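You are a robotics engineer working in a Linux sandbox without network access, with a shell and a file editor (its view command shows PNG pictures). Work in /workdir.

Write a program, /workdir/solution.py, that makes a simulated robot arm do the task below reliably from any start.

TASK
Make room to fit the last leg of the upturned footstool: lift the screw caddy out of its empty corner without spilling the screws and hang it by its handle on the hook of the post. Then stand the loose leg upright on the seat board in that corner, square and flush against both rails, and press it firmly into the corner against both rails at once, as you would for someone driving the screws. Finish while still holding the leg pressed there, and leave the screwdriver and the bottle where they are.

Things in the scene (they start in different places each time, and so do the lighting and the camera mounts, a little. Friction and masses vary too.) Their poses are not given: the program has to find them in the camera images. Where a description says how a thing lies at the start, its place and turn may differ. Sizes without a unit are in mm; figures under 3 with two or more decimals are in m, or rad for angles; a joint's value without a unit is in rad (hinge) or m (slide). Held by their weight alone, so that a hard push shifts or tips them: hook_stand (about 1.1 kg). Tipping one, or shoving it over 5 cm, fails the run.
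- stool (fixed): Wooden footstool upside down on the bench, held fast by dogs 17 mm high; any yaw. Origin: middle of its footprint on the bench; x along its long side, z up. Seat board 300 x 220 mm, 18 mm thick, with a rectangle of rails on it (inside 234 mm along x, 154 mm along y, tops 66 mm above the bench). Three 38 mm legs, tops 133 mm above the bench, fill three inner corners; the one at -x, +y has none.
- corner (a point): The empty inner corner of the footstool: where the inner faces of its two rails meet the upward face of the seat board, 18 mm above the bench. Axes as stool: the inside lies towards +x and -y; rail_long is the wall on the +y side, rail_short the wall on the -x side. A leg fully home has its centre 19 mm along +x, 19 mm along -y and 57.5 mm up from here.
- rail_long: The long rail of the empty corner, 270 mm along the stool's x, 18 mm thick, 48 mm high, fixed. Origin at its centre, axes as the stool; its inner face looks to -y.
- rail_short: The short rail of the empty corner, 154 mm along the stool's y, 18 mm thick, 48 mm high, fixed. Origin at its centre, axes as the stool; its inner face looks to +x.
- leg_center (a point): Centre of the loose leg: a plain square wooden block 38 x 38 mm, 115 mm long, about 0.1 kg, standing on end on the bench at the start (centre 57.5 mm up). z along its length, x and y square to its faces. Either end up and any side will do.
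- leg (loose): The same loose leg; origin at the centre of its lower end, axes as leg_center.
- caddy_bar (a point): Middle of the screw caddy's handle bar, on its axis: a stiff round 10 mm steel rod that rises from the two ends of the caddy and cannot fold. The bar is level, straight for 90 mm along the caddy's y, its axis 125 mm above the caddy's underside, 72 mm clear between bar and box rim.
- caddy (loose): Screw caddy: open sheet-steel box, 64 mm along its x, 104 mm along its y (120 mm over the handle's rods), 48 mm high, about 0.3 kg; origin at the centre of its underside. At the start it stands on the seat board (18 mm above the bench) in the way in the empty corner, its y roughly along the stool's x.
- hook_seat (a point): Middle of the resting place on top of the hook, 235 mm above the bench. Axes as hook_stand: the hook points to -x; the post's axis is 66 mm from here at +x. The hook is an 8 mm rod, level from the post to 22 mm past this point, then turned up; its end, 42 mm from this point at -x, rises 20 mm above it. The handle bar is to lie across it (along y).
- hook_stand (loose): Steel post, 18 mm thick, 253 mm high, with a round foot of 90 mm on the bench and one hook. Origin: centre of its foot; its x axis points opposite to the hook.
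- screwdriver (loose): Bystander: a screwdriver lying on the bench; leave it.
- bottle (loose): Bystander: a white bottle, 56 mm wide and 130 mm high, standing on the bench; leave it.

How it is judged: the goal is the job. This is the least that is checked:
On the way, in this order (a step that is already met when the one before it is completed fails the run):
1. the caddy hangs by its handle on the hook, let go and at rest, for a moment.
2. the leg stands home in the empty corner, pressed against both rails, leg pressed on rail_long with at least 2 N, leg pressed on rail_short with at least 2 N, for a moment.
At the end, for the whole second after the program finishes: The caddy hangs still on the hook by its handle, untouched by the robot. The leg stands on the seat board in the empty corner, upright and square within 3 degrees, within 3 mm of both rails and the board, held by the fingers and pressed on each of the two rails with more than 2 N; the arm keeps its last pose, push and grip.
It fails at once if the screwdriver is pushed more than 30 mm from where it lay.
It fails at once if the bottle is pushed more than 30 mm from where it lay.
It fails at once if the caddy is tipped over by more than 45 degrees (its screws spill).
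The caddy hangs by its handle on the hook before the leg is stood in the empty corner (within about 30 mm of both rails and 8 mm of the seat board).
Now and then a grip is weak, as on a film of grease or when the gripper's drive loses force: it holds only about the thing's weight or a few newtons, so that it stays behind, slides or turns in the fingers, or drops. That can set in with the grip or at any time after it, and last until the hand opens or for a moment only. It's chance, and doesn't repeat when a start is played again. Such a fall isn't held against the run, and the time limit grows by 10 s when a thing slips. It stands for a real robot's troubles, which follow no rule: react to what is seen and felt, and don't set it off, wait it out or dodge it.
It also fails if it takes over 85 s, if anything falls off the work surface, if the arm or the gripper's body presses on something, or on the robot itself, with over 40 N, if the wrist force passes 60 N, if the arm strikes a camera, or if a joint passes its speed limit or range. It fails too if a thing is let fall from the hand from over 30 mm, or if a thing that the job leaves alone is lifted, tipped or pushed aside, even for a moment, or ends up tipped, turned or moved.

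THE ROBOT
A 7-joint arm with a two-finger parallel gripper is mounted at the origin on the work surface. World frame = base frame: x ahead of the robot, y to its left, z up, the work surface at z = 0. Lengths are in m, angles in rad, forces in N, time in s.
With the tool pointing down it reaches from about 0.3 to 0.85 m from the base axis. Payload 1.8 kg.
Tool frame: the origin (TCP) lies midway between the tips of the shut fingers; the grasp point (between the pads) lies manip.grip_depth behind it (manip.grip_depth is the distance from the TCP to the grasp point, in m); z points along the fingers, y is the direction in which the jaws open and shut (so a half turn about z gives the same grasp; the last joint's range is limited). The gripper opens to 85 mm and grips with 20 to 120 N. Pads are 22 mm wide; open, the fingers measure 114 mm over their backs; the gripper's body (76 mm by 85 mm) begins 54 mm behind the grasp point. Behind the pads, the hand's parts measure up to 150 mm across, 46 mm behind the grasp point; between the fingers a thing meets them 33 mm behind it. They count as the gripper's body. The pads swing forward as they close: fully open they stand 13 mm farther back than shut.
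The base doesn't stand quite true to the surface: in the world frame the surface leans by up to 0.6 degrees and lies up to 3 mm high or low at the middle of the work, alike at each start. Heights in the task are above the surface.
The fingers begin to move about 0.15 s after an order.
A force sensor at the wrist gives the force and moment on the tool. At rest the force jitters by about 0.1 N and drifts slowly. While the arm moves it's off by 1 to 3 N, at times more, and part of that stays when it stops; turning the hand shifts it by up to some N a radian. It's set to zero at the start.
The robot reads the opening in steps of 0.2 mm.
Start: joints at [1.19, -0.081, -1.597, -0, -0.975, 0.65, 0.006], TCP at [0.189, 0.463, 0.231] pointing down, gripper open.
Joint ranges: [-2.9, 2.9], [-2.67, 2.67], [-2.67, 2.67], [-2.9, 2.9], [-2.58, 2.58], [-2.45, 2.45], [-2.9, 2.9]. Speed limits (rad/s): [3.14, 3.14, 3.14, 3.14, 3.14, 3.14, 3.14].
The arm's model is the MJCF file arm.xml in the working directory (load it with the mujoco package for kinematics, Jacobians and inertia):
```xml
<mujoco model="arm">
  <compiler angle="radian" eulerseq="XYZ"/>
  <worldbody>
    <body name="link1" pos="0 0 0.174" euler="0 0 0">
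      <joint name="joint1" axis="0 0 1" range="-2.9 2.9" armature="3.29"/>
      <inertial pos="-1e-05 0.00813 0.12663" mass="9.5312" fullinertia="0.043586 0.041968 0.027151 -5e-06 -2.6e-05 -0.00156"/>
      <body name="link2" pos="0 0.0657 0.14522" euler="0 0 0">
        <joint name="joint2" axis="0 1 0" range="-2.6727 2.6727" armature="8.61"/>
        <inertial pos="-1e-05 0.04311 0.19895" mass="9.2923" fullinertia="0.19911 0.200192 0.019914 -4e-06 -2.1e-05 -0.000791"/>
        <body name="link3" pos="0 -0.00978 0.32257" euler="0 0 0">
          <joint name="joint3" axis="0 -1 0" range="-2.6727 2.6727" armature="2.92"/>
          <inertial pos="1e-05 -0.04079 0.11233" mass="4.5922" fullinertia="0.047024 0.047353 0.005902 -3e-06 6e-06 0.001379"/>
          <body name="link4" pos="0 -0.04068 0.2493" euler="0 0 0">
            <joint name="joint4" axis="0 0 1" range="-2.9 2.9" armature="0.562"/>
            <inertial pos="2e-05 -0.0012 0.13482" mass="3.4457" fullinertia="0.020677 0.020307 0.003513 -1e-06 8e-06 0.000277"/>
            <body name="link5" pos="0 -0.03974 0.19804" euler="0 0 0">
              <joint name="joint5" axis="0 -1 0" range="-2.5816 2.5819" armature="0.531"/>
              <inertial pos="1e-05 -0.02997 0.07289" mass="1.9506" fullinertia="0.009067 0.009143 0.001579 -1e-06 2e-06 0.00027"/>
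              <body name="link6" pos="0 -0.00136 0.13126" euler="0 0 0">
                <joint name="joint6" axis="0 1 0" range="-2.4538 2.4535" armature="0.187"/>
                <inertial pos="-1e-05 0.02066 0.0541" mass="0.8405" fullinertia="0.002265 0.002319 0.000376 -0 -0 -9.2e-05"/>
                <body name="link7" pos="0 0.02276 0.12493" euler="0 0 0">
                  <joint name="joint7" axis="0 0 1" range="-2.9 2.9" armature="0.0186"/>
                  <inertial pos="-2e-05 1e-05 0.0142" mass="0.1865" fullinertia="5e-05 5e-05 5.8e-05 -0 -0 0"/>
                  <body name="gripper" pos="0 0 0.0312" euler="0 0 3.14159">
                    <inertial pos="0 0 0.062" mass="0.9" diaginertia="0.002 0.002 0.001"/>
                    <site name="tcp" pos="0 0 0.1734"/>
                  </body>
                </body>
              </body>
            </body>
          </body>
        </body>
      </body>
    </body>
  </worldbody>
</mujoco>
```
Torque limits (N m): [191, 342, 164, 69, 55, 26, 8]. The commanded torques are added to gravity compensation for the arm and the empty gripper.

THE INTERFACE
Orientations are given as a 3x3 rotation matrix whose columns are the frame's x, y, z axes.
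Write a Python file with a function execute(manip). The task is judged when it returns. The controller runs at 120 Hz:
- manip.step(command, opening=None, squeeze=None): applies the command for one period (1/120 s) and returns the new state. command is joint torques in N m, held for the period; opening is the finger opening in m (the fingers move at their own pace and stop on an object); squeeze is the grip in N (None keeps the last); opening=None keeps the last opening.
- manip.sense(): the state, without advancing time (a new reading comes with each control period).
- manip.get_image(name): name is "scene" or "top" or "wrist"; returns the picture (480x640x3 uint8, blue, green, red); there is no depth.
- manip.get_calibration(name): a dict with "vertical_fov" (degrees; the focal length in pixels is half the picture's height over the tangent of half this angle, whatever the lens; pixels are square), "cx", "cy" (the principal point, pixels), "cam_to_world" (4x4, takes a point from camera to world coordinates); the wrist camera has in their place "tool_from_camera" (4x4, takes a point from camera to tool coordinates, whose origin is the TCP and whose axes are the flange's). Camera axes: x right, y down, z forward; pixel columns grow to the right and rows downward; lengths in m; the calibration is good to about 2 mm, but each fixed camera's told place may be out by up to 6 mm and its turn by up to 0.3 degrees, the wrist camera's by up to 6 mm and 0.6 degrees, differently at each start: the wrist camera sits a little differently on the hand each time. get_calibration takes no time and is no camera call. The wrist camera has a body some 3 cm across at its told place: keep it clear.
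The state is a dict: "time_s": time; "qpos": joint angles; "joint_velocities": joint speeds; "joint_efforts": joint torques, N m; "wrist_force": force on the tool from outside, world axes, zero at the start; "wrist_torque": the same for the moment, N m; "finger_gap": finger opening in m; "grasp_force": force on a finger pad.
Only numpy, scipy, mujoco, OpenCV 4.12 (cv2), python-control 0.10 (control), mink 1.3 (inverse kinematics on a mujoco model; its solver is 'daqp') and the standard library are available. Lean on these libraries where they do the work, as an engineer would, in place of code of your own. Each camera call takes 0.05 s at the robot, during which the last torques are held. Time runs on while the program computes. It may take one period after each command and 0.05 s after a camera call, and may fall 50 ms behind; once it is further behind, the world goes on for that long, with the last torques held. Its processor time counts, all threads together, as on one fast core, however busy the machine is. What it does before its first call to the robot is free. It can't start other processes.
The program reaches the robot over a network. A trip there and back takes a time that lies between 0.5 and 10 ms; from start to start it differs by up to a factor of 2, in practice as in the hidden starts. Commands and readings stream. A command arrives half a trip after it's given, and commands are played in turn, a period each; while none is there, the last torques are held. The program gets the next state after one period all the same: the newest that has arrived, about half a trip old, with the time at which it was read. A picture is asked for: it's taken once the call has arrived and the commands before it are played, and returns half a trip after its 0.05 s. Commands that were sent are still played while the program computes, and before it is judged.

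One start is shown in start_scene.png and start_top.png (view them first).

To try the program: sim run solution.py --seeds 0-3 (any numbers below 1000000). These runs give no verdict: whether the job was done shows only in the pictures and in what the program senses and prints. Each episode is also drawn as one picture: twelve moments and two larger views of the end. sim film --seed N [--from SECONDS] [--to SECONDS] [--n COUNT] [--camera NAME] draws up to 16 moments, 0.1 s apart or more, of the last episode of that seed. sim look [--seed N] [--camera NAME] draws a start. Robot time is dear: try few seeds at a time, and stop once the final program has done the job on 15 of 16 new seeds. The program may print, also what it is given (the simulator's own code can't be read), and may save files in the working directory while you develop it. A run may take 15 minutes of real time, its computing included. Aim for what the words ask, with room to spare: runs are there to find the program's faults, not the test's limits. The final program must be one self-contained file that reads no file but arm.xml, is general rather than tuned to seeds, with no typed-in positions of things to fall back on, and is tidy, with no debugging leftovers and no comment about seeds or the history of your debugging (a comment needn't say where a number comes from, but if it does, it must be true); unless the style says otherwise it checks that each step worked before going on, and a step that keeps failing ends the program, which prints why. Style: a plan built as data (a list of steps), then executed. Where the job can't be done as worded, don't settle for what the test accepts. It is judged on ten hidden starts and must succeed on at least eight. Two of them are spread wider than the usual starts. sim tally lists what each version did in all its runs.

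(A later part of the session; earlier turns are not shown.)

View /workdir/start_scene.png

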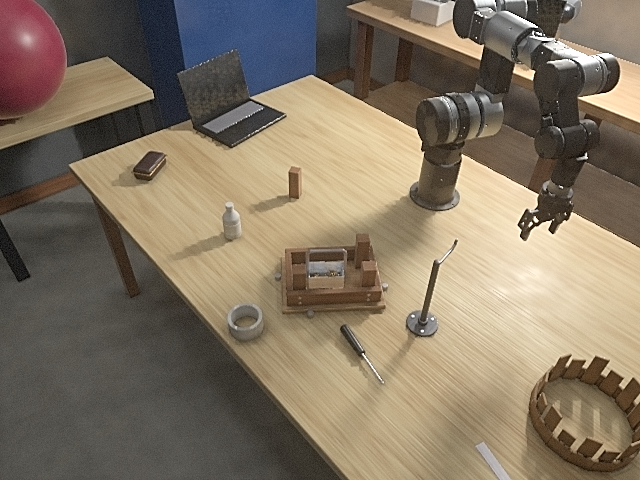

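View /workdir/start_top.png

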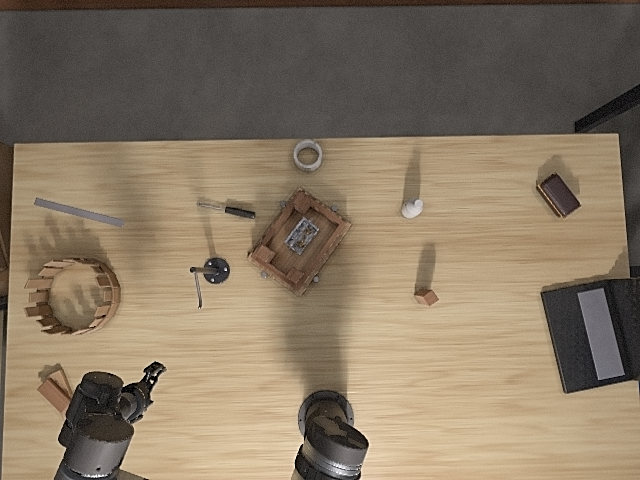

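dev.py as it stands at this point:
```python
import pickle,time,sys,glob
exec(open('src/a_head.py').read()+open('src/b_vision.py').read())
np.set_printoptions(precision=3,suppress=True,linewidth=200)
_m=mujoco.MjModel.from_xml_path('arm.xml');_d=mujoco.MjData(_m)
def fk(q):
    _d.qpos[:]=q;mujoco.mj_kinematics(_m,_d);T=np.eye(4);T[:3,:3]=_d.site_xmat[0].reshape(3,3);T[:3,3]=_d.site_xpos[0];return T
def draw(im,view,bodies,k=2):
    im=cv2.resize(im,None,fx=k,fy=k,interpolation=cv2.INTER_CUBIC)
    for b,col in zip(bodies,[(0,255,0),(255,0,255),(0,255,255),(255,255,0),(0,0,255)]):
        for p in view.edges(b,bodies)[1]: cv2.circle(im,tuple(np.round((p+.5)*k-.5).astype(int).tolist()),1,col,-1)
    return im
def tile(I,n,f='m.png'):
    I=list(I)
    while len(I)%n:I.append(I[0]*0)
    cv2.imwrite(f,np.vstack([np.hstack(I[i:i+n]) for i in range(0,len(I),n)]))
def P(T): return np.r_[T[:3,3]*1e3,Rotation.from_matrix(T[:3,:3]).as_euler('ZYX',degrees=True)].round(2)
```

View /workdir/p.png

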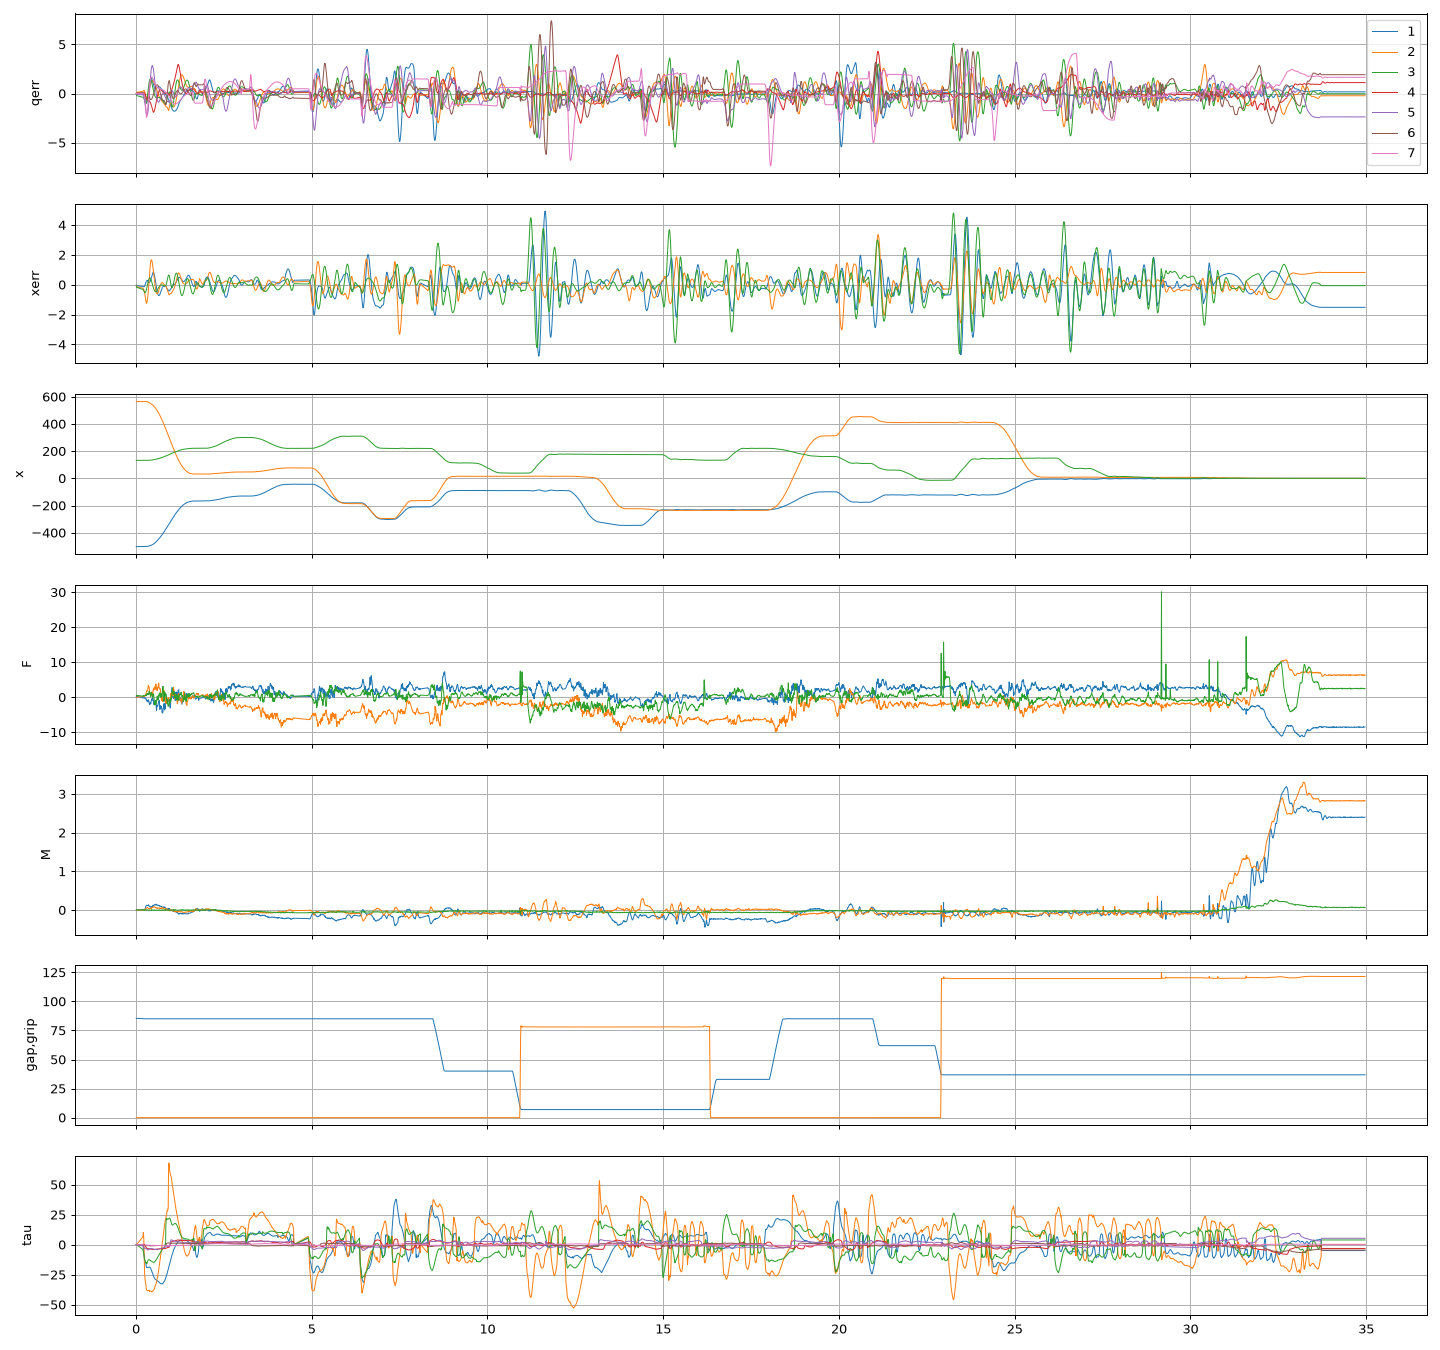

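View /workdir/pics/film_15_0.png

```bash
cd /workdir; cat > t3.py <<'E'
from dev import *
import matplotlib;matplotlib.use('Agg');import matplotlib.pyplot as plt
from scipy.signal import csd
L=pickle.load(open('data/s0.pkl','rb'))['log'];t=L['time_s'];q=L['qpos'];v=L['joint_velocities'];tau=L['tau']
print(np.unique(np.diff(t).round(4),return_counts=True))
dq=np.gradient(q,axis=0)*120
for j in (0,1,2,5):
    f,a=csd(dq[:,j],v[:,j],120,nperseg=120);_,b=csd(dq[:,j],dq[:,j],120,nperseg=120);H=(a/b)[[2,4,6,8]];print(j,abs(H),np.angle(H)/2/np.pi/f[[2,4,6,8]]*1e3)
a=np.gradient(dq,axis=0)*120;_m.opt.gravity[:]=0;T=[]
for i in range(len(q)):
    _d.qpos[:]=q[i];_d.qvel[:]=dq[i];_d.qacc[:]=a[i];mujoco.mj_inverse(_m,_d);T.append(_d.qfrc_inverse.copy())
T=np.array(T)
for j in range(7):
  k=uniform_filter1d((abs(dq[:,j])>.03)*1.,7)>.99
  if k.sum()<20: continue
  r=[]
  for lag in range(6):
    A=np.c_[np.sign(dq[k,j]),dq[k,j],T[k,j]];y=np.roll(tau[:,j],lag)[k];x=np.linalg.lstsq(A,y)[0];r.append((np.std(A@x-y),x))
  print(j,np.array([x[0] for x in r]),min(r,key=lambda x:x[0])[1])
k=(t>27.8)&(t<30.6);f,ax=plt.subplots(6,1,figsize=(15,13))
for n,j in enumerate((0,1,5)):
    ax[2*n].plot(t[k],np.c_[dq[k,j],v[k,j],np.gradient(L['ref'][k,j])*120]);ax[2*n+1].plot(t[k],np.c_[tau[k,j],L['joint_efforts'][k,j]-L['joint_efforts'][k,j].mean()+tau[k,j].mean(),T[k,j]])
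plt.tight_layout();plt.savefig('p.png',dpi=85)
E
python t3.py
```

View /workdir/p.png

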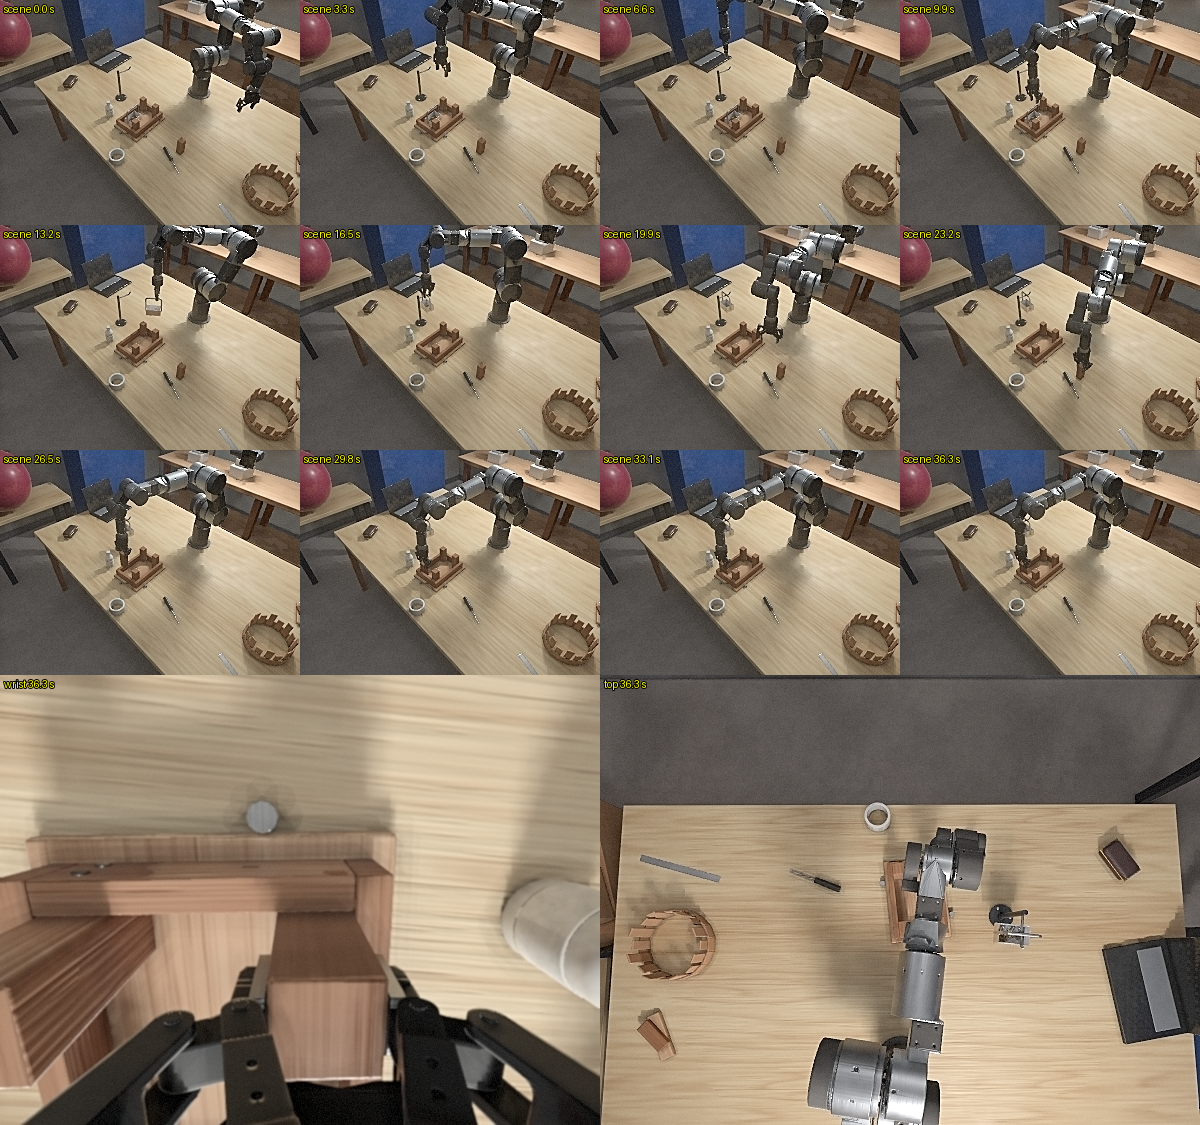

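```text
(array([0.008, 0.008, 0.067, 0.067, 0.075, 0.117, 0.125, 0.183, 0.192, 0.408]), array([2663, 1333,    1,    4,    4,    1,    1,    1,    1,    1]))
0 [0.971 0.643 0.448 0.279] [ 0.201  5.596 18.865 33.375]
1 [0.975 0.615 0.57  0.626] [-0.054  8.653 12.291  6.788]
2 [0.98  0.605 0.518 0.469] [0.441 6.654 1.62  9.651]
5 [0.993 0.857 0.851 0.604] [ 0.214 -3.534 -1.722 -5.073]
Traceback (most recent call last):
  File "/workdir/t3.py", line 9, in <module>
    a=np.gradient(dq,axis=0)*120;_m.opt.gravity[:]=0;T=[]
                                 ^^
NameError: name '_m' is not defined. Did you mean: '_'?
```

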